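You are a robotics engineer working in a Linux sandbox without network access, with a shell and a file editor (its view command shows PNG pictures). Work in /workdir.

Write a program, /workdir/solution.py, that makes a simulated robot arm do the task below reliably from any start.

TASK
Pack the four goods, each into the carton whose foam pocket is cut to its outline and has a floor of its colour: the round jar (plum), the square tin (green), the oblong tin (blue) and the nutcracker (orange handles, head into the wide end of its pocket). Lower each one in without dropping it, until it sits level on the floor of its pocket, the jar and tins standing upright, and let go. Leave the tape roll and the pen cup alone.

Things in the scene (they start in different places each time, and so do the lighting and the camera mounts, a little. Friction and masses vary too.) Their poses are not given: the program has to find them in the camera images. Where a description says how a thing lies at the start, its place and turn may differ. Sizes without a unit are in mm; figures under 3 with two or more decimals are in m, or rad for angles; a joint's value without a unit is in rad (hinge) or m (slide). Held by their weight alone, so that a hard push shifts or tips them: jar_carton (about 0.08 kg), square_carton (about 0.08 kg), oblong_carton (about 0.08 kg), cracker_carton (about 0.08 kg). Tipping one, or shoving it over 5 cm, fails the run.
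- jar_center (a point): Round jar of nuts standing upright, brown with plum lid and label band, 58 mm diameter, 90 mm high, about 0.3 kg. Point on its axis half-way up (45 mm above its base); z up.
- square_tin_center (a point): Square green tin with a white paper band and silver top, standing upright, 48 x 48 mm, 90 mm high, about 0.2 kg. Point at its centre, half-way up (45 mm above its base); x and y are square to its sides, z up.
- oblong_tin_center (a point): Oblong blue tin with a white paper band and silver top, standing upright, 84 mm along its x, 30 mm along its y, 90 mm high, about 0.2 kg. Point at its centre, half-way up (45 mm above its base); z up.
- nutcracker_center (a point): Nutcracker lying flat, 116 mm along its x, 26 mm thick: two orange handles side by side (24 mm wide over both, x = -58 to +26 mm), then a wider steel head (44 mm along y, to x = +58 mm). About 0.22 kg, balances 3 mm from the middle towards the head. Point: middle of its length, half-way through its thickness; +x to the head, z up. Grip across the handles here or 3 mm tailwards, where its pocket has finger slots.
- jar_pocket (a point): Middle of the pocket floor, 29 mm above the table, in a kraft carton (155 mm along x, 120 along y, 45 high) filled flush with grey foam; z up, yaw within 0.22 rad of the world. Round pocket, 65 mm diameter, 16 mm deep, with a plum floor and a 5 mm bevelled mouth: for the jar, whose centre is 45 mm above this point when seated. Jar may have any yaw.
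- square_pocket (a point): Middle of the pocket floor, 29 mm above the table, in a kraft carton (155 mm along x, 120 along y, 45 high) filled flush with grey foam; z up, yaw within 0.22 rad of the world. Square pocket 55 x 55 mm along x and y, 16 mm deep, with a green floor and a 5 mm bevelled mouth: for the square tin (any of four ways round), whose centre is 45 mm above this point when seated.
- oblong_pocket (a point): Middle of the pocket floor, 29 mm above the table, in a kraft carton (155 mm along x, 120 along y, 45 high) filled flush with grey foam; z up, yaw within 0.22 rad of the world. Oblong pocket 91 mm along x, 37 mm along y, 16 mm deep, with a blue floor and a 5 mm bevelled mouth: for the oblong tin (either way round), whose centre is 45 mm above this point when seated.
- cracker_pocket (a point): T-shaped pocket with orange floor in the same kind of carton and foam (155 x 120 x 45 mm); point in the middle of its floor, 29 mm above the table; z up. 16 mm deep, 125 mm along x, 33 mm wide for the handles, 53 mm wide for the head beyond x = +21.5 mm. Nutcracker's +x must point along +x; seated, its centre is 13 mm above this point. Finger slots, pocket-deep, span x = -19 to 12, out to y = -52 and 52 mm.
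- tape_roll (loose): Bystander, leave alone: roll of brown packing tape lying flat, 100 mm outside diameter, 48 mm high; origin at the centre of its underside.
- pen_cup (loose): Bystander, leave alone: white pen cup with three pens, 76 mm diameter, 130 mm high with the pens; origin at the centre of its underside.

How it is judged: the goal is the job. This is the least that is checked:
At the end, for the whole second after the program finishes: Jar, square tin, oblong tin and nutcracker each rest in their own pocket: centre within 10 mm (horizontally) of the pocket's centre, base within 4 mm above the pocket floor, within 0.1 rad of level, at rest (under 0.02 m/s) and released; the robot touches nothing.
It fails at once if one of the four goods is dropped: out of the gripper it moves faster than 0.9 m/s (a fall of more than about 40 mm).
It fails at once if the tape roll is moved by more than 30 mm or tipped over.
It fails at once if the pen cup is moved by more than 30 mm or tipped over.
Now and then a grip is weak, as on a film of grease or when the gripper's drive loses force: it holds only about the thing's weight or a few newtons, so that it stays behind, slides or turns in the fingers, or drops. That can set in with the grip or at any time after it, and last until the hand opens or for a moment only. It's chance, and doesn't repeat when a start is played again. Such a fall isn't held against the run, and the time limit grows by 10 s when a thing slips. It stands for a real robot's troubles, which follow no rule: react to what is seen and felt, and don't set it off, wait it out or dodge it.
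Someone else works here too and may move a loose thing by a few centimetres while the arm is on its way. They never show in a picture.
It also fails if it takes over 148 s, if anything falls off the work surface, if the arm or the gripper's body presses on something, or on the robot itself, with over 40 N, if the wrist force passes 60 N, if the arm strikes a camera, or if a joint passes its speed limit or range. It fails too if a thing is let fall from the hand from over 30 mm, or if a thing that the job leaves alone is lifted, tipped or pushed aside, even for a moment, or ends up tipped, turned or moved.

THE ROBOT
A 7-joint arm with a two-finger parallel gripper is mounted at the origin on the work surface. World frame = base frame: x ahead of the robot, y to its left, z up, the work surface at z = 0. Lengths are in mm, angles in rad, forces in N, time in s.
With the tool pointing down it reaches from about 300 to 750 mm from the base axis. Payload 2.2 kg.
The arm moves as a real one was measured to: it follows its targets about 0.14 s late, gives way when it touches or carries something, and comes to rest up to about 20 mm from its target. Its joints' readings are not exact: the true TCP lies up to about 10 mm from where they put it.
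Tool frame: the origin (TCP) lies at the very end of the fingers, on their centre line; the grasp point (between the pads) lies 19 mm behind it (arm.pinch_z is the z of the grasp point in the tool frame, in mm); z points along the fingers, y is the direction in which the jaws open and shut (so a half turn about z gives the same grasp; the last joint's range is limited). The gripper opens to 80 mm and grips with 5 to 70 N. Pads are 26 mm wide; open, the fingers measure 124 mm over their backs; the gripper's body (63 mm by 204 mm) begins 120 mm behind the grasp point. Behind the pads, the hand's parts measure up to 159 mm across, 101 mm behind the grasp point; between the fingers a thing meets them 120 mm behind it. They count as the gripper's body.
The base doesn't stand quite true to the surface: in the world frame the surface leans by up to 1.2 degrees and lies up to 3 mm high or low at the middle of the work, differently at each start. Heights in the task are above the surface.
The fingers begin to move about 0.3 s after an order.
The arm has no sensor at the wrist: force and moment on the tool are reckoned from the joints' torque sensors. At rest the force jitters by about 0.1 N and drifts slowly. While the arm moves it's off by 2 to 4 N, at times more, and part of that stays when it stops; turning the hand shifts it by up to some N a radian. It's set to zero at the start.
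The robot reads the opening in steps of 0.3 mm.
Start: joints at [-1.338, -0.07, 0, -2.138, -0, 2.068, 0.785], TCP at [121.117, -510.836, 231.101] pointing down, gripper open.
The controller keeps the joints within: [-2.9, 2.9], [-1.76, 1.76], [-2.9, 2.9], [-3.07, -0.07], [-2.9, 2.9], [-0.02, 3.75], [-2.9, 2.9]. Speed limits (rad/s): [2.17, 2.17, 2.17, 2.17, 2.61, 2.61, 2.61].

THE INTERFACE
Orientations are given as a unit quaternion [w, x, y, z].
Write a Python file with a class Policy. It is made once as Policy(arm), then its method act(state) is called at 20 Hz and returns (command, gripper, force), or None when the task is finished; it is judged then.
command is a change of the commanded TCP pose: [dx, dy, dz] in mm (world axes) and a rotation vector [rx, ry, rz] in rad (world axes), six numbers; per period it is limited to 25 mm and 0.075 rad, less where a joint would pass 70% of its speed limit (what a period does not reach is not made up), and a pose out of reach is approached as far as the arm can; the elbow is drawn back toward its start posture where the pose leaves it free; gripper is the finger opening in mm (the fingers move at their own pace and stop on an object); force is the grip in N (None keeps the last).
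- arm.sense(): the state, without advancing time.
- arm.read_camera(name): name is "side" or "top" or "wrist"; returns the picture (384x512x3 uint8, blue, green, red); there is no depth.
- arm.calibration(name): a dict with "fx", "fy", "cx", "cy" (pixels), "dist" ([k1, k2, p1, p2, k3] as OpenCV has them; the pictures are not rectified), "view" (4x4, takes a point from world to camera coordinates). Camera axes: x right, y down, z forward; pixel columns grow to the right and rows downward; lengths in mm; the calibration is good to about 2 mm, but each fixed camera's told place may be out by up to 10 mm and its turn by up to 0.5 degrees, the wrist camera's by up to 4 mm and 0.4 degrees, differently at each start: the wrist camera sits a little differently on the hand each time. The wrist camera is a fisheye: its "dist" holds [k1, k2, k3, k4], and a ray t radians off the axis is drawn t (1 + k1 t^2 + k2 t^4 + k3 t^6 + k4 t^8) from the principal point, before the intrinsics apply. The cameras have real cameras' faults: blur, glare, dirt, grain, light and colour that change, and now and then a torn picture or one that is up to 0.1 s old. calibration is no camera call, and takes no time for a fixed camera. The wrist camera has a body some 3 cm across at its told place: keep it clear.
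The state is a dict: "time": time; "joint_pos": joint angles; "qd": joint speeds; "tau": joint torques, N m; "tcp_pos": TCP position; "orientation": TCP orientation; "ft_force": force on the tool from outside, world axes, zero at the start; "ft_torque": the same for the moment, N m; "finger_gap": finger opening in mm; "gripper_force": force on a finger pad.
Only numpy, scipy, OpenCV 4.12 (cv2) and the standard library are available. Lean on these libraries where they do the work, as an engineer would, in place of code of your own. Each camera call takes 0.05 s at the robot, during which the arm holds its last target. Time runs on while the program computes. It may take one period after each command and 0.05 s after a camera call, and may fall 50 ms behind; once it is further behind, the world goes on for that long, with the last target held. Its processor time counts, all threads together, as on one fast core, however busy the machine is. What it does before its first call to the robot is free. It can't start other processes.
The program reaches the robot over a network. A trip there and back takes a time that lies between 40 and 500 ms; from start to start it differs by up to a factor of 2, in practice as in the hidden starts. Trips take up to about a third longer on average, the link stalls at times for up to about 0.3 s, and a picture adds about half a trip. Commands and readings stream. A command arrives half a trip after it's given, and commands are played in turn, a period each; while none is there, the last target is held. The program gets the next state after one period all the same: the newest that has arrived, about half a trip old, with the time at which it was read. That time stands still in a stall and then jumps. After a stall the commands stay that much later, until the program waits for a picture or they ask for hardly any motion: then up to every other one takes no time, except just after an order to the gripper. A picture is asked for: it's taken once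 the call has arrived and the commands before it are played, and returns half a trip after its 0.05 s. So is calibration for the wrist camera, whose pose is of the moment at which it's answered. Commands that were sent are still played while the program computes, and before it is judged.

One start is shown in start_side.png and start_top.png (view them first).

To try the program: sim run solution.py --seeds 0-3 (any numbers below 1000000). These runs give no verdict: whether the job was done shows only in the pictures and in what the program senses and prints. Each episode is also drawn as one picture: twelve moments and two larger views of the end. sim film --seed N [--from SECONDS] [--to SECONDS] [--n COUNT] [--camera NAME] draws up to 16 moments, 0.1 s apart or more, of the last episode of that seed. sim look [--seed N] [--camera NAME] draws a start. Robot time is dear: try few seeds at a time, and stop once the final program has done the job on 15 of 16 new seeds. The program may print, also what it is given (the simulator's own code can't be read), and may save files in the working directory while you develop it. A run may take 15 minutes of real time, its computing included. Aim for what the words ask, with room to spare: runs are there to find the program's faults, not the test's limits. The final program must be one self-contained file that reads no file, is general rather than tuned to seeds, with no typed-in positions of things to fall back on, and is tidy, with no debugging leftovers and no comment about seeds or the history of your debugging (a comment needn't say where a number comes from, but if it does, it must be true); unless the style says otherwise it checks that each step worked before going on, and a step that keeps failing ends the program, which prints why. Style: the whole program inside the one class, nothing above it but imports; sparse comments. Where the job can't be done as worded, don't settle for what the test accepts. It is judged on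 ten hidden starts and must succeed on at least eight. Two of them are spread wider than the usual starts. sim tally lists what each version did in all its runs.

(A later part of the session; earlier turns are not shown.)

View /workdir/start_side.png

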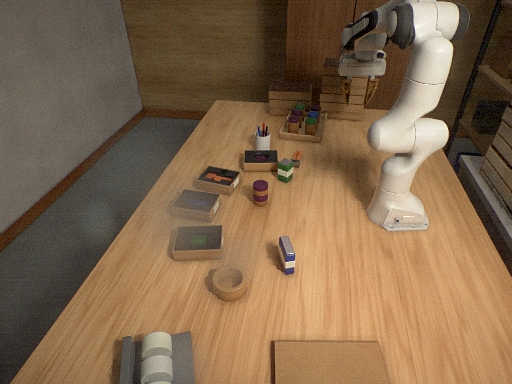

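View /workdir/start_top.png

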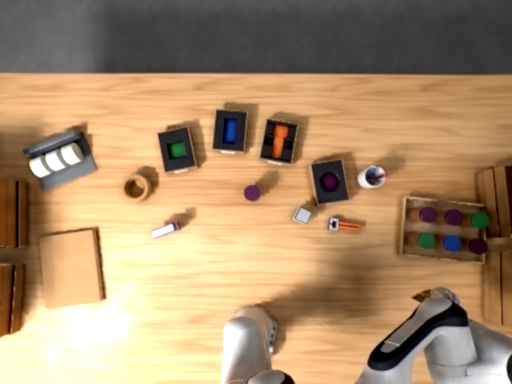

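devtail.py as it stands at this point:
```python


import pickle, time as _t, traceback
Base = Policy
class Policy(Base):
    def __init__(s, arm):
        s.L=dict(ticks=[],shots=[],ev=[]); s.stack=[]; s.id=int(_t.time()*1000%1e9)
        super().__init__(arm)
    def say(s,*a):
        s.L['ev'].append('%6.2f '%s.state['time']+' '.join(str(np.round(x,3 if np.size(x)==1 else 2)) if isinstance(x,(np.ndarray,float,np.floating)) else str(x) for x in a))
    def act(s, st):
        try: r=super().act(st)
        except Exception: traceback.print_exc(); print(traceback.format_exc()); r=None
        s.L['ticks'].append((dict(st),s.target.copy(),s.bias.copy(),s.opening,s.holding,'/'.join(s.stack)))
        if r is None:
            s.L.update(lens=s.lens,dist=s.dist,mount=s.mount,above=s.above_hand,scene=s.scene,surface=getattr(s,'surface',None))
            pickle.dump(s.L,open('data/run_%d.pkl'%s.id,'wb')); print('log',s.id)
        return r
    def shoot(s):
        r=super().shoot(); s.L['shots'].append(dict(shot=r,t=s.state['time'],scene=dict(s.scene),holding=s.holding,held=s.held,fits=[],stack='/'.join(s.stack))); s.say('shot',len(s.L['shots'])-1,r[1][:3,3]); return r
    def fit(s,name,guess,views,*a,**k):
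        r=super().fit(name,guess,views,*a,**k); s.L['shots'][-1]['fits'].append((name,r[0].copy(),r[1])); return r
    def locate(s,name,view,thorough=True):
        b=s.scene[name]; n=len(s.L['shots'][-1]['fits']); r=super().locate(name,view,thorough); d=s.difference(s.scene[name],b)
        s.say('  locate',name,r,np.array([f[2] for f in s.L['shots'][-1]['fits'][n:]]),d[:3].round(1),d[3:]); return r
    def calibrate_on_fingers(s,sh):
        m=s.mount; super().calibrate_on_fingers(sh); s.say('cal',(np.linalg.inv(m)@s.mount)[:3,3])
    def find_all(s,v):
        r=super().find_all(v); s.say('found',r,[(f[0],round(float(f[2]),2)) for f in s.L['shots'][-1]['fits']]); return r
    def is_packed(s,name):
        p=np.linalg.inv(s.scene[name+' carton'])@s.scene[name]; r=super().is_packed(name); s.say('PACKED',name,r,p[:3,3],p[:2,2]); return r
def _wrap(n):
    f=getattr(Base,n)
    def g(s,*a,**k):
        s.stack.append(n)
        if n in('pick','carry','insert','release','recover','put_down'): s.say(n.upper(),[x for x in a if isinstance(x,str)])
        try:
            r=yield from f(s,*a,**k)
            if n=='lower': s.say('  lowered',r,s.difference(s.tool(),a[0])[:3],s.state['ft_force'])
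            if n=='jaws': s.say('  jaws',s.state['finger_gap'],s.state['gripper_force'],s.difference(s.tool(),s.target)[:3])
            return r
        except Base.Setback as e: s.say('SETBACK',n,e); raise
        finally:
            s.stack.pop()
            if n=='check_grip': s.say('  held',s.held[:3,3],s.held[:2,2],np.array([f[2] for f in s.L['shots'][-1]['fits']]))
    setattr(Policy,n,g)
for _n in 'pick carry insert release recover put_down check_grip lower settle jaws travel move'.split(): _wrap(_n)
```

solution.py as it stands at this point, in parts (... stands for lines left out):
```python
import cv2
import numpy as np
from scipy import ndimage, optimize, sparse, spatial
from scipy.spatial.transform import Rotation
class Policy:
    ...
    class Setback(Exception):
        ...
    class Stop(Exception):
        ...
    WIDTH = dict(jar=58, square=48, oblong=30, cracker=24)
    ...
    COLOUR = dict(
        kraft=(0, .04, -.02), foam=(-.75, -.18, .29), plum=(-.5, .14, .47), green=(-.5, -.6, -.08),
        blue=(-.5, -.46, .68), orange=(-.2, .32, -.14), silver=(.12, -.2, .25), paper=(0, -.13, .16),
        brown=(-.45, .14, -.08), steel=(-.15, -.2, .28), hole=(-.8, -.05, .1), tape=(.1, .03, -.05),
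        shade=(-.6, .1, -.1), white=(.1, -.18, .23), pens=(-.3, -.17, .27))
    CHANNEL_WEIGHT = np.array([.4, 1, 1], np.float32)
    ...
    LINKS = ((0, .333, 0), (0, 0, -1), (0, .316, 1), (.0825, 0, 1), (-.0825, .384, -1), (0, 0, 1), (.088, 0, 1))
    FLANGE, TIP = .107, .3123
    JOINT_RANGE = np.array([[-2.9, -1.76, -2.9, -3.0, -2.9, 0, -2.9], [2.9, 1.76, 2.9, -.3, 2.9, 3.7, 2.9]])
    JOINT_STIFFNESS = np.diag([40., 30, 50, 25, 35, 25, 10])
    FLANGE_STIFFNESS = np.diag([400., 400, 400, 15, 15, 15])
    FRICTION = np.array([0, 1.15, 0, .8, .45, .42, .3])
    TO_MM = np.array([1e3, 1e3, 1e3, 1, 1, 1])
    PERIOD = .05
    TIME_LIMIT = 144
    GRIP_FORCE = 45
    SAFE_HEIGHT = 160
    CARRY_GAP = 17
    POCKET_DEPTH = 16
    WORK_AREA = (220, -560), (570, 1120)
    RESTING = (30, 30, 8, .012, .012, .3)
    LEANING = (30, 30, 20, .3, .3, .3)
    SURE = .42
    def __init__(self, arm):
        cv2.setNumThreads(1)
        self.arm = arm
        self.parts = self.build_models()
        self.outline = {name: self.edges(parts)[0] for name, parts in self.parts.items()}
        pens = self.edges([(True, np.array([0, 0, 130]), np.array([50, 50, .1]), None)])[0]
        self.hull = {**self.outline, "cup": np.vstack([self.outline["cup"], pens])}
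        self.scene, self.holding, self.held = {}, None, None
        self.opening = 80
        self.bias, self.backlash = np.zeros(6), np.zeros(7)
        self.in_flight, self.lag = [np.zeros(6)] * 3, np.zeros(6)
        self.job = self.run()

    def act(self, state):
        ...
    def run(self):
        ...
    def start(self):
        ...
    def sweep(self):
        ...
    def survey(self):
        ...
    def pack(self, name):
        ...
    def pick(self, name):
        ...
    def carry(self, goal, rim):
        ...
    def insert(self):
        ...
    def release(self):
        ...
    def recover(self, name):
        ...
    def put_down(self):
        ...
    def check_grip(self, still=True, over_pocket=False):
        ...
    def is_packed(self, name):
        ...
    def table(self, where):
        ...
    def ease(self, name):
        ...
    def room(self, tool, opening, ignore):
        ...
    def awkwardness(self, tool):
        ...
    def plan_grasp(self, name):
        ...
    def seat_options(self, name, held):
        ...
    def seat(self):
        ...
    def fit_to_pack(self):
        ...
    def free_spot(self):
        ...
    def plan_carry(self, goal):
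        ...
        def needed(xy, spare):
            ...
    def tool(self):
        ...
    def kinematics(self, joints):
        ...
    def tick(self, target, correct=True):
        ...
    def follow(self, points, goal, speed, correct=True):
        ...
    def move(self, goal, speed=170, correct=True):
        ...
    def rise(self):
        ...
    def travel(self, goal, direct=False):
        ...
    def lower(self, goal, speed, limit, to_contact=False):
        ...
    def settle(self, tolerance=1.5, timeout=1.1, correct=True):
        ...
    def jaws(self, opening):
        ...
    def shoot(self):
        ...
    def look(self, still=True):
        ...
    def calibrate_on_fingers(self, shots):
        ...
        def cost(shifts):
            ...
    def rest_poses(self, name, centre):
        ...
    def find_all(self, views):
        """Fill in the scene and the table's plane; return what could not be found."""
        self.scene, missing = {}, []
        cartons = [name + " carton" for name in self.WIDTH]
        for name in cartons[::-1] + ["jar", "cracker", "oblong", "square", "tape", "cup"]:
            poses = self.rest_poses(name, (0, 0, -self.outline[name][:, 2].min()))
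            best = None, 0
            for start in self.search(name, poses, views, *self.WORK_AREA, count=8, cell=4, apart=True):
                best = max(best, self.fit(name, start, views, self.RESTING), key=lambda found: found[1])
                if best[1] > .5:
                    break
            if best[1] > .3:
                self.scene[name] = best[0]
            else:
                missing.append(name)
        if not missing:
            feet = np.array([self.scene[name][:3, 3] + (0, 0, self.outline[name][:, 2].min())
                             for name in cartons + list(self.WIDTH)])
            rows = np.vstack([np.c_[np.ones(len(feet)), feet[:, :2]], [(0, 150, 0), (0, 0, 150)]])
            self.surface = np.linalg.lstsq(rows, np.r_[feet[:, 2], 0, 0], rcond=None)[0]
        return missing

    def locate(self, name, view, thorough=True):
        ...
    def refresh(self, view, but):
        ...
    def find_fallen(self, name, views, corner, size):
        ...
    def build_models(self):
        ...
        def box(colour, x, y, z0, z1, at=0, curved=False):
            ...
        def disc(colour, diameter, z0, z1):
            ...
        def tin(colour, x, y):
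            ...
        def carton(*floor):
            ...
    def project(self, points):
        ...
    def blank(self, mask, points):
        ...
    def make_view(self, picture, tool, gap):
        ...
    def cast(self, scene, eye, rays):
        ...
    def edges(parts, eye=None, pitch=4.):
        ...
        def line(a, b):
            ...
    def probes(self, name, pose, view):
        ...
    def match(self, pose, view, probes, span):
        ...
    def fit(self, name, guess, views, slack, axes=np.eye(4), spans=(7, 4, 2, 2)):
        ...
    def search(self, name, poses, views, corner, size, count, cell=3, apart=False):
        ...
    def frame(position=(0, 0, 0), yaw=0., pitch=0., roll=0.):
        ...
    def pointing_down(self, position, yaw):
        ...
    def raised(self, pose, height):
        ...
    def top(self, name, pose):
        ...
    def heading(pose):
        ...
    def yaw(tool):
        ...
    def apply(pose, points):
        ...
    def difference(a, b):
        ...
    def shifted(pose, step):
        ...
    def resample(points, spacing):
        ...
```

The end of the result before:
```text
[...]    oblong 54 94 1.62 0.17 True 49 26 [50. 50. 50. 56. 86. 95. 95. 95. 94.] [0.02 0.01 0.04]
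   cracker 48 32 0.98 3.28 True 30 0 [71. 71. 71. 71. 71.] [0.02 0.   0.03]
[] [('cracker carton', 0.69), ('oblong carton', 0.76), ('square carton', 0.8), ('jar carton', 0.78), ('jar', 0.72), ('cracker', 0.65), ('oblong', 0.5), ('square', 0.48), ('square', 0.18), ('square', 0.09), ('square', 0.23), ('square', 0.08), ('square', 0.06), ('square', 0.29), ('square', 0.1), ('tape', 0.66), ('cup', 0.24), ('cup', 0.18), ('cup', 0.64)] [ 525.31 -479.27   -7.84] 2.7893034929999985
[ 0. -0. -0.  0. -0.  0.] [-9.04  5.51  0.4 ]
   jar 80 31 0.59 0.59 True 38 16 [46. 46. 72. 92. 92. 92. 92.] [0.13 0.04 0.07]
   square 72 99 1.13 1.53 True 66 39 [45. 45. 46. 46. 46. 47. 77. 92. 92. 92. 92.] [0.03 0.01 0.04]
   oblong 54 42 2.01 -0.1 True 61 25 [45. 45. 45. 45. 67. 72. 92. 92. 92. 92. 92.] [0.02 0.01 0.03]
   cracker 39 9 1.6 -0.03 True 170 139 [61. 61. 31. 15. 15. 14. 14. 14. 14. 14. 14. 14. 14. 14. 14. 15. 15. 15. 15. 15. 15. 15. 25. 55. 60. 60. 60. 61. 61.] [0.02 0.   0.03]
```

```bash
cd /workdir; sed -i 's/count=8, cell=4/count=12, cell=4/' solution.py; cat > go.sh <<'E'
cat solution.py devtail.py > dev.py; sim run dev.py --seeds $1 | grep -v 'drawn, picture' | tee last.txt; cat last.txt >> all.txt
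E
bash go.sh 0; python3 dv.py $(grep -o 'log [0-9]*' last.txt | cut -d' ' -f2)
```

```text
seed 0: ran (1.37 s)
  peaks (forces smoothed over 0.04 s; joint_speed as a share of its limit): {'wrist_N': 0.05, 'joint_speed': 0.0}
  printed:
    Traceback (most recent call last):
      File "/workdir/dev.py", line 954, in act
        try: r=super().act(st)
               ~~~~~~~~~~~^^^^
      File "/workdir/dev.py", line 62, in act
        return next(self.job, None)
      File "/workdir/dev.py", line 69, in run
        yield from self.survey()
      File "/workdir/dev.py", line 113, in survey
        shots = yield from self.sweep()
                ^^^^^^^^^^^^^^^^^^^^^^^
      File "/workdir/dev.py", line 106, in sweep
        yield from self.travel(self.pointing_down((480 * np.cos(bearing), 480 * np.sin(bearing), 310), bearing))
      File "/workdir/dev.py", line 980, in g
        r=yield from f(s,*a,**k)
          ^^^^^^^^^^^^^^^^^^^^^^
      File "/workdir/dev.py", line 507, in travel
        yield from self.rise()
      File "/workdir/dev.py", line 500, in rise
        climb = self.table(self.target) + self.SAFE_HEIGHT - self.target[2, 3]
                ~~~~~~~~~~^^^^^^^^^^^^^
      File "/workdir/dev.py", line 279, in table
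        return self.surface[0] + xy @ self.surface[1:]
               ^^^^^^^^^^^^
    AttributeError: 'Policy' object has no attribute 'surface'
    Traceback (most recent call last):
      File "/workdir/dev.py", line 954, in act
        try: r=super().act(st)
               ~~~~~~~~~~~^^^^
      File "/workdir/dev.py", line 62, in act
        return next(self.job, None)
      File "/workdir/dev.py", line 69, in run
        yield from self.survey()
      File "/workdir/dev.py", line 113, in survey
        shots = yield from self.sweep()
                ^^^^^^^^^^^^^^^^^^^^^^^
      File "/workdir/dev.py", line 106, in sweep
        yield from self.travel(self.pointing_down((480 * np.cos(bearing), 480 * np.sin(bearing), 310), bearing))
      File "/workdir/dev.py", line 980, in g
        r=yield from f(s,*a,**k)
          ^^^^^^^^^^^^^^^^^^^^^^
      File "/workdir/dev.py", line 507, in travel
        yield from self.rise()
      File "/workdir/dev.py", line 500, in rise
        climb = self.table(self.target) + self.SAFE_HEIGHT - self.target[2, 3]
                ~~~~~~~~~~^^^^^^^^^^^^^
      File "/workdir/dev.py", line 279, in table
        return self.surface[0] + xy @ self.surface[1:]
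               ^^^^^^^^^^^^
    AttributeError: 'Policy' object has no attribute 'surface'
    
    log 215899310
1 run
```

```bash
cd /workdir; sed -i 's/^        self.opening = 80\n        self.bias//; s/^        self.scene, self.holding, self.held = {}, None, None/&\n        self.surface = np.zeros(3)/' solution.py; sed -i 's/traceback.print_exc(); //' devtail.py
bash go.sh 0; python3 dv.py $(grep -o 'log [0-9]*' last.txt | cut -d' ' -f2)
```

```text
seed 0: ran (92.17 s, 3.62 s of it while the program computed)
  peaks (forces smoothed over 0.04 s; joint_speed as a share of its limit): {'wrist_N': 10.19, 'joint_speed': 0.62}
  printed:
    20.5 s, square: slips in the fingers
    85.2 s, oblong: slips in the fingers
    All four goods are packed.
    log 215906688
1 run
  2.80 shot 0 [ 391.25 -278.22  310.43]
  4.86 shot 1 [481.36   0.98 310.44]
  6.90 shot 2 [390.02 278.82 311.41]
  6.90 cal [-0.87  3.17 -3.03]
  6.90 found [] [('cracker carton', 0.7), ('oblong carton', 0.73), ('square carton', 0.72), ('jar carton', 0.68), ('jar', 0.71), ('cracker', 0.65), ('oblong', 0.71), ('square', 0.51), ('tape', 0.61), ('cup', 0.65)]
  6.90 PICK ['square']
 10.69 shot 3 [415.73 334.09 165.34]
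 10.69   locate square True [0.67 0.67 0.07 0.73] [  1.3  -6.8 -10.1] [-0.   -0.01 -0.02]
 10.69   locate square carton True [0.898] [ 1.2 -5.7 -1.5] [ 0.01 -0.01 -0.  ]
 10.69   locate jar carton True [0.835] [ 3.1 -9.6 -4.5] [ 0.01 -0.01  0.  ]
 10.69   locate tape True [0.578] [ 1.3 -4.5  0.3] [0. 0. 0.]
 12.36 shot 4 [415.92 326.48 107.25]
 12.36   locate square True [0.65 0.1  0.71] [0.4 1.1 1.6] [ 0.01 -0.    0.  ]
 13.93   lowered False [-0.14 -0.65 10.09] [-5.84 -7.81  0.37]
 15.17   jaws 45.925 44.998 [ 0.41 -0.85  1.15]
 16.07 shot 5 [417.76 328.31  50.22]
 16.07   held [  1.38  -0.44 -14.59] [0. 0.] [0.49 0.16 0.22 0.49 0.5  0.27 0.17 0.22 0.5  0.51 0.27 0.13 0.24 0.36
 0.53 0.15 0.53]
 16.07 CARRY []
 18.04 shot 6 [481.09 364.7   95.13]
 18.04   held [  1.42  -0.69 -14.74] [0. 0.] [0.58 0.59]
 18.04   locate square carton True [0.861] [ 0.4 -2.6  0.6] [ 0.01 -0.    0.  ]
 19.64 INSERT []
 20.50 shot 7 [614.18 378.03  93.76]
 20.50 SETBACK check_grip slips in the fingers
 20.50   held [  4.38  -0.35 -26.04] [0. 0.] [0.59 0.58]
 20.50 SETBACK insert slips in the fingers
 20.50 RECOVER ['square']
 20.50 PUT_DOWN []
 22.39   lowered True [ 1.4   0.21 61.73] [-4.93 -9.38  5.22]
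 22.39 RELEASE []
 23.39   jaws 67.1 0.0 [2.64 0.93 4.35]
 26.01 shot 8 [614.35 378.26 228.08]
 26.01   locate square carton True [0.858] [-2.7 -0.1 -1.3] [-0.01  0.01 -0.  ]
 26.01   locate jar carton True [0.897] [-5.1 -4.9 -4.2] [-0.  0. -0.]
 26.01   locate cracker True [0.622] [-2.9 -9.8 -1.7] [0.   0.   0.06]
 26.01   locate tape True [0.593] [-2.2 -2.3 -2.7] [ 0. -0. -0.]
 26.01 PACKED square True [ 3.25  2.47 37.77] [-0.04 -0.08]
 26.01 PICK ['cracker']
 29.15 shot 9 [440.38  98.01 158.12]
 29.15   locate cracker True [0.66 0.36 0.71] [ 6.1 -0.6 -2.7] [-0.06 -0.12 -0.06]
 29.15   locate square carton True [0.873] [ 5.1  0.8 -0.5] [-0. -0. -0.]
 29.15   locate jar carton True [0.897] [5.  5.2 9.1] [-0.   -0.01 -0.  ]
 29.15   locate square True [0.699] [8.5 4.  0.4] [-0.08  0.01 -0.01]
 32.02 shot 10 [446.71  98.    50.86]
 32.02   locate cracker True [0.64 0.35] [-1.8  3.6  5.8] [0.03 0.03 0.  ]
 33.08 shot 11 [444.84 101.04  54.15]
 33.08   locate cracker True [0.65 0.2 ] [ 0.2 -0.3 -0.9] [ 0.01  0.01 -0.  ]
 34.18   lowered False [-2.88  1.8   9.77] [-1.07 -8.08  0.46]
 35.52   jaws 22.0 45.051 [0.42 1.19 3.53]
 36.43 shot 12 [444.55 101.72  19.81]
 36.43   held [-8.02 -2.6  -0.96] [-0. -0.] [0.71 0.72]
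 36.43 CARRY []
 39.99 shot 13 [538.57 -86.38  68.62]
 39.99   held [-6.37 -2.76  0.11] [0.09 0.  ] [0.698]
 39.99   locate cracker carton False [0. 0. 0.] [0. 0. 0.] [0. 0. 0.]
 41.84 INSERT []
 42.81 shot 14 [ 700.07 -129.49   70.33]
 42.81   held [-7.73 -3.53 -1.73] [-0.04  0.  ] [0.663]
 42.81   locate cracker carton True [0.844] [-3.1 -8.2  1.5] [-0. -0. -0.]
 44.77 shot 15 [ 695.26 -136.41   68.74]
 44.77   held [-9.56 -3.15  2.74] [0.03 0.  ] [0.803]
 44.77   locate cracker carton True [0.836] [ 0.6 -0.4  0.7] [-0.  0. -0.]
 46.44 shot 16 [ 695.82 -136.85   73.3 ]
 46.44   held [-12.99  -3.95   6.98] [0.03 0.  ] [0.8  0.79]
 46.44   locate cracker carton True [0.824] [-0.1  0.1  1.2] [ 0. -0.  0.]
 48.05   lowered False [-0.46  0.1   0.31] [ 4.24 -6.59 -2.31]
 48.05 RELEASE []
 48.90   jaws 44.275 0.0 [ 0.58 -0.09  1.28]
 50.59 shot 17 [ 694.35 -135.74  164.08]
 50.59   locate cracker carton True [0.849] [ 0.4 -0.4 -2.1] [ 0. -0. -0.]
 50.59   locate cracker True [0.63 0.31 0.63] [-6.5  4.3  4.1] [ 0.   -0.   -0.04]
 50.59 PACKED cracker True [-2.38  3.78 12.48] [0. 0.]
 50.59 PICK ['jar']
 52.83 shot 18 [ 420.87 -153.51  155.15]
 52.83   locate jar True [0.68 0.09 0.68] [ 1.4 -8.7 -0.5] [-0. -0.  0.]
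 52.83   locate oblong True [0.727] [  5.  -14.5  -4.7] [ 0.01  0.   -0.03]
 52.83   locate cup False [0. 0. 0.] [0. 0. 0.] [0. 0. 0.]
 55.19 shot 19 [ 424.27 -164.21  106.78]
 55.19   locate jar True [0.64 0.2  0.66] [-0.9  1.   2.1] [-0. -0. -0.]
 56.80   lowered False [-0.69 -0.44 10.54] [-0.57 -8.51  0.44]
 58.05   jaws 55.275 44.936 [-0.16  0.19  0.41]
 58.96 shot 20 [ 424.36 -162.38   48.07]
 58.96   held [  0.64  -1.44 -12.73] [ 0. -0.] [0.57 0.54]
 58.96 CARRY []
 61.89 shot 21 [537.45  97.97  93.42]
 61.89   held [  0.72  -1.36 -13.14] [ 0. -0.] [0.57 0.54]
 61.89   locate jar carton True [0.88] [-1.4  0.3  2.4] [0. 0. 0.]
 63.39 INSERT []
 64.66 shot 22 [567.41 209.63  96.11]
 64.66   held [  0.84  -1.45 -13.34] [ 0.01 -0.  ] [0.71 0.69]
 64.66   locate jar carton True [0.897] [-0.   0.1 -1.1] [-0.  0. -0.]
 66.51   lowered False [ 0.84 -0.3   7.79] [ 0.63 -8.39  1.63]
 66.51 RELEASE []
 67.57   jaws 78.1 0.0 [1.9  0.1  4.13]
 69.31 shot 23 [565.21 210.8  168.84]
 69.31   locate jar carton True [0.886] [-0.4 -0.3 -1.4] [ 0. -0. -0.]
 69.31   locate jar True [0.75 0.73] [-0.4 -0.9 -1.4] [0.   0.01 0.  ]
 69.31 PACKED jar True [ 1.08 -0.67 45.82] [0.01 0.  ]
 69.31 PICK ['oblong']
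 72.66 shot 24 [ 483.71 -331.98  150.08]
 72.66   locate oblong True [0.59 0.48 0.75] [-13.7   9.6  -5.2] [0.   0.01 0.02]
 72.66   locate cracker carton True [0.876] [-3.2  2.8  0.1] [0. 0. 0.]
 72.66   locate oblong carton True [0.9] [-5.9 -5.4  5.8] [-0.01 -0.01  0.  ]
 75.52 shot 25 [ 468.51 -325.88   92.43]
 75.52   locate oblong True [0.74 0.79] [ 1.4 -1.2  4.8] [-0.   -0.01  0.  ]
 76.97   lowered False [-1.16 -0.01  8.34] [-6.1  -7.03  0.14]
 78.22   jaws 28.05 44.993 [-0.28  0.64 -1.58]
 79.38 shot 26 [ 470.41 -326.31   37.01]
 79.38   held [  1.21  -3.04 -13.88] [-0. -0.] [0.51 0.47]
 79.38 CARRY []
 80.76 shot 27 [ 468.17 -325.03   77.39]
 80.76   held [  1.43  -3.06 -13.86] [-0. -0.] [0.52 0.5 ]
 80.76   locate oblong carton True [0.9] [-1.2  0.2  0.1] [0. 0. 0.]
 83.82 INSERT []
 85.22 shot 28 [ 617.1  -354.25   89.77]
 85.22 SETBACK check_grip slips in the fingers
 85.22   held [  3.38  -2.12 -23.79] [-0. -0.] [0.5  0.27 0.42 0.5  0.44 0.39 0.21 0.36 0.49 0.47 0.4  0.2  0.28 0.48
 0.51 0.2  0.46]
 85.22 SETBACK insert slips in the fingers
 85.22 RECOVER ['oblong']
 85.22 PUT_DOWN []
 87.27   lowered True [ 0.09  0.66 60.58] [-8.53 -0.42  4.57]
 87.27 RELEASE []
 88.22   jaws 49.775 0.0 [ 0.69 -0.83  3.96]
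 90.62 shot 29 [ 614.78 -354.61  226.99]
 90.62   locate cracker carton True [0.805] [-0.   3.8  0.6] [-0. -0.  0.]
 90.62   locate oblong carton True [0.893] [ 1.2  3.4 -0.9] [-0.  0.  0.]
 90.62   locate cup True [0.704] [-7.5 -0.9  0.9] [ 0.    0.01 -0.01]
 90.62   locate cracker True [0.668] [-5.   6.2  1.9] [0.   0.   0.01]
 90.62 PACKED oblong True [ 1.27 -1.41 37.29] [-0.02 -0.01]
```

```bash
cd /workdir; python3 dv.py 215906688 4 5 6 7 8 11 12 15 16 17 22 28; python3 dv.py 215906688 t 17.9 23.5 | awk 'NR%2'; ls -t pics | head -1
```

View /workdir/m.png

```text
18.14 [484.1 362.5  98.7] [-2.6  1.6 -3.5] [  6.   7. -10.] [1.4 0.5 6.4] [-3.1 -7.6 -2.9] 45.9 45.0 carry
18.24 [489.5 363.8  98.7] [-7.9  0.2 -3.6] [  6.   7. -10.] [1.4 0.2 6.8] [-3.7 -7.8 -3.3] 45.9 45.0 carry
18.35 [497.9 366.1  98.9] [-15.8  -2.4  -3.3] [ 5.  6. -9.] [ 1.4 -0.1  7.2] [-3.7 -8.9 -4.1] 45.9 45.0 carry
18.38 [509.5 368.5  99. ] [-27.1  -4.8  -3.2] [ 4.  6. -8.] [ 1.4 -0.3  7.5] [-4.  -8.6 -3.3] 45.9 45.0 carry
18.55 [524.1 371.9  99.2] [-35.   -7.4  -0.2] [ 4.  3. -2.] [ 1.4 -0.3  7.5] [-4.  -8.4 -2.3] 45.9 45.0 carry
18.65 [539.4 375.9  99.4] [-44.1 -10.3   0.9] [ 3.  1. -1.] [ 1.5 -0.3  7.4] [-5.2 -8.  -3.5] 45.9 45.0 carry
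18.75 [555.  378.7  99.6] [-50.8 -11.5   1.7] [2. 0. 0.] [ 1.5 -0.3  7.3] [-5.6 -9.2 -4.2] 45.9 45.0 carry
18.85 [570.8 379.7  99.8] [-54.3 -10.    2.5] [ 0. -1.  2.] [ 1.5 -0.3  7.2] [ -3.7 -10.3  -3.4] 45.9 45.0 carry
18.94 [585.8 379.8  99.9] [-55.9  -7.3   2.9] [-0. -2.  2.] [ 1.4 -0.2  7.1] [-3.6 -9.1 -3.9] 45.9 45.0 carry
19.05 [597.6 379.6 100. ] [-50.6  -4.3   2.6] [-1. -3.  2.] [ 1.4 -0.1  7. ] [-2.3 -9.1 -3.7] 45.9 45.0 carry
19.15 [606.3 378.8 100.1] [-43.2  -2.1   1.8] [-2. -3.  2.] [ 1.4 -0.1  6.9] [-3.5 -8.7 -3.7] 45.9 45.0 carry
19.24 [611.8 378.8 100.1] [-34.5  -1.9   0.8] [-2. -2.  2.] [1.4 0.1 6.8] [-4.6 -7.8 -2.6] 45.9 45.0 carry
19.35 [614.2 378.8 100.1] [-22.1  -2.5  -0.5] [-3. -2.  1.] [1.4 0.3 6.8] [-4.9 -9.6 -4.8] 45.9 45.0 carry
19.45 [614.2 378.8  98.6] [-11.7  -3.   -0.1] [-3. -2.  1.] [1.5 0.7 7. ] [-2.6 -8.4 -2.8] 45.9 45.0 carry/move
19.55 [614.2 378.8  96.1] [-4.7 -2.6  1.5] [-3. -2.  1.] [1.6 1.2 7.2] [-2.2 -7.4 -2.2] 45.9 45.0 carry/move
19.64 [614.2 378.8  95.6] [-0.8 -1.3  1.4] [-1. -4.  0.] [1.6 1.5 7.2] [-2.7 -7.3 -1.6] 45.9 45.0 insert/settle
19.75 [614.2 378.8  95.6] [ 1.1 -0.1  0.2] [-0. -5.  0.] [1.4 1.5 7.1] [-3.5 -8.1 -1.4] 45.9 45.0 insert/settle
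19.84 [614.2 378.8  95.6] [ 1.3  0.  -1.1] [-1. -4.  0.] [1.1 1.5 7.2] [-3.6 -8.4 -2. ] 45.9 45.0 insert/settle
19.94 [614.2 378.8  95.6] [ 1.3 -0.  -2. ] [-1. -4.  0.] [0.8 1.5 7.7] [-3.5 -8.2 -1.6] 45.9 45.0 insert/settle
20.05 [614.2 378.8  95.6] [ 1.3 -0.  -2.2] [-1. -4.  1.] [0.4 1.5 8.3] [-3.5 -8.  -1.4] 45.9 45.0 insert/settle
20.15 [614.2 378.8  95.6] [ 1.1 -0.1 -2.3] [-2. -3.  1.] [0.2 1.6 8.7] [-2.9 -8.  -1.3] 45.9 45.0 insert/check_grip/settle
20.25 [614.2 378.8  95.6] [ 0.6 -0.4 -2.5] [-3. -1.  1.] [0.  1.6 9.2] [-3.  -8.4 -2.2] 45.9 45.0 insert/check_grip/settle
20.55 [614.2 378.8  94.4] [-0.  -0.8 -0.3] [-4.  0.  1.] [-0.   1.8  9.6] [-1.5 -9.1 -3.2] 45.9 45.0 recover/put_down/lower
20.64 [614.2 378.8  91.6] [ 0.  -0.8  3. ] [-4.  0.  1.] [-0.   2.   9.6] [-1.4 -8.9 -3.5] 45.9 45.0 recover/put_down/lower
20.75 [614.2 378.8  87.6] [ 0.  -0.8  7. ] [-4.  0.  1.] [-0.   2.1  9.6] [-1.4 -8.5 -3.2] 45.9 45.0 recover/put_down/lower
20.84 [614.2 378.8  83.6] [-0.2 -0.9 10.5] [-4.  0.  1.] [0.  2.2 9.6] [-1.6 -9.  -2.8] 45.9 45.0 recover/put_down/lower
20.94 [614.2 378.8  79.6] [-0.3 -1.  12.4] [-4.  0.  1.] [0.  2.4 9.6] [-2.6 -8.3 -3.5] 45.9 45.0 recover/put_down/lower
21.05 [614.2 378.8  75.6] [-0.4 -1.  12.3] [-4.  0.  1.] [0.1 2.6 9.6] [-3.4 -8.8 -2.2] 45.9 45.0 recover/put_down/lower
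21.15 [614.2 378.8  71.7] [-0.4 -1.  11.8] [-4.  0.  1.] [0.2 2.7 9.6] [-2.7 -8.7 -1.4] 45.9 45.0 recover/put_down/lower
21.24 [614.2 378.8  67.7] [-0.4 -0.9 11.5] [-4.  0.  1.] [0.2 2.8 9.6] [-3.1 -8.6 -0.6] 45.9 45.0 recover/put_down/lower
21.34 [614.2 378.8  63.7] [-0.3 -0.8 11.1] [-3.  0.  1.] [0.3 3.  9.6] [-3.5 -7.5 -1. ] 45.9 45.0 recover/put_down/lower
21.44 [614.2 378.8  59.7] [-0.2 -0.7 11. ] [-3. -0.  1.] [0.3 3.1 9.6] [-3.  -6.6 -2.6] 45.9 45.0 recover/put_down/lower
21.55 [614.2 378.8  55.7] [-0.1 -0.6 10.8] [-3. -0.  1.] [0.3 3.2 9.6] [-2.4 -7.5 -3.1] 45.9 45.0 recover/put_down/lower
21.65 [614.2 378.8  51.7] [ 0.  -0.6 12.1] [-3. -1.  1.] [0.3 3.3 9.6] [-3.7 -9.2  1.5] 45.9 45.0 recover/put_down/lower
21.74 [614.2 378.8  47.7] [ 0.6 -0.3 16.1] [-1. -3.  1.] [0.2 3.3 9.6] [-3.8 -8.9  1.5] 45.9 45.0 recover/put_down/lower
21.85 [614.2 378.8  47.7] [ 1.  -0.1 16. ] [-0. -4.  1.] [0.2 3.3 9.6] [-3.9 -9.   4. ] 45.9 45.0 recover/put_down/lower/settle
21.95 [614.2 378.8  47.7] [ 1.3  0.1 15.9] [ 0. -5.  1.] [0.2 3.3 9.6] [-4.6 -9.4  5.1] 45.9 45.0 recover/put_down/lower/settle
22.04 [614.2 378.8  47.7] [ 1.4  0.2 15.9] [ 1. -6.  1.] [0.2 3.3 9.6] [-4.9 -9.3  5.3] 45.9 45.0 recover/put_down/lower/settle
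22.15 [614.2 378.8  47.7] [ 1.4  0.2 15.9] [ 1. -6.  1.] [0.2 3.3 9.6] [-5.  -9.3  5.2] 45.9 45.0 recover/put_down/lower/settle
22.15 [614.2 378.8  47.7] [ 1.4  0.2 15.9] [ 1. -6.  1.] [0.2 3.3 9.6] [-5.  -9.3  5.2] 45.9 45.0 recover/put_down/lower/settle
22.15 [614.2 378.8  47.7] [ 1.4  0.2 15.9] [ 1. -6.  1.] [0.2 3.3 9.6] [-5.  -9.3  5.2] 45.9 45.0 recover/put_down/lower/settle
22.44 [614.2 378.8  50.5] [ 1.4  0.2 13.1] [ 1. -6.  1.] [0.2 3.3 9.6] [-4.9 -9.3  5.2] 45.9 45.0 recover/put_down/release/move
22.55 [614.2 378.8  57.1] [1.4 0.2 6.6] [ 1. -6.  1.] [0.2 3.3 9.6] [-4.9 -9.3  5.1] 45.9 45.0 recover/put_down/release/move
22.64 [614.2 378.8  61.7] [1.4 0.2 2. ] [ 1. -6.  1.] [0.2 3.3 9.6] [-4.3 -9.   3.1] 45.9 45.0 recover/put_down/release/move
22.74 [614.2 378.8  62.7] [1.5 0.3 1.2] [ 1. -6.  1.] [0.2 3.3 9.6] [-3.5 -8.2 -0.6] 45.9 45.0 recover/put_down/release/jaws
22.84 [614.2 378.8  62.7] [1.5 0.3 1.4] [ 1. -6.  1.] [0.2 3.3 9.6] [-2.8 -7.6 -2.5] 45.9 45.0 recover/put_down/release/jaws
22.93 [614.2 378.8  62.7] [1.2 0.1 1.5] [-0. -5.  1.] [0.2 3.3 9.6] [-2.8 -7.5 -2.9] 45.9 45.0 recover/put_down/release/jaws
23.03 [614.2 378.8  62.7] [1.1 0.  1.5] [-0. -4.  1.] [0.2 3.3 9.6] [-2.7 -8.3 -2.5] 45.9 45.0 recover/put_down/release/jaws
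23.15 [614.2 378.8  62.7] [1.1 0.  1.5] [-0. -4.  1.] [0.2 3.3 9.6] [-2.9 -8.3 -2.2] 46.5 28.3 recover/put_down/release/jaws
23.25 [614.2 378.8  62.7] [1.6 0.3 2.2] [ 0. -5.  1.] [0.2 3.3 9.6] [-3.5 -8.4 -0.2] 53.6 0.0 recover/put_down/release/jaws
23.35 [614.2 378.8  62.7] [2.4 0.8 3.8] [ 1. -7.  1.] [0.2 3.3 9.6] [-3.  -8.  -1.1] 63.2 0.0 recover/put_down/release/jaws
23.44 [614.2 378.8  65.3] [2.8 1.  2.2] [ 2. -8.  1.] [-0.3  3.1  9.1] [-3.4 -8.2 -1.1] 69.0 0.0 recover/put_down/release/move
film_10_0.png
```

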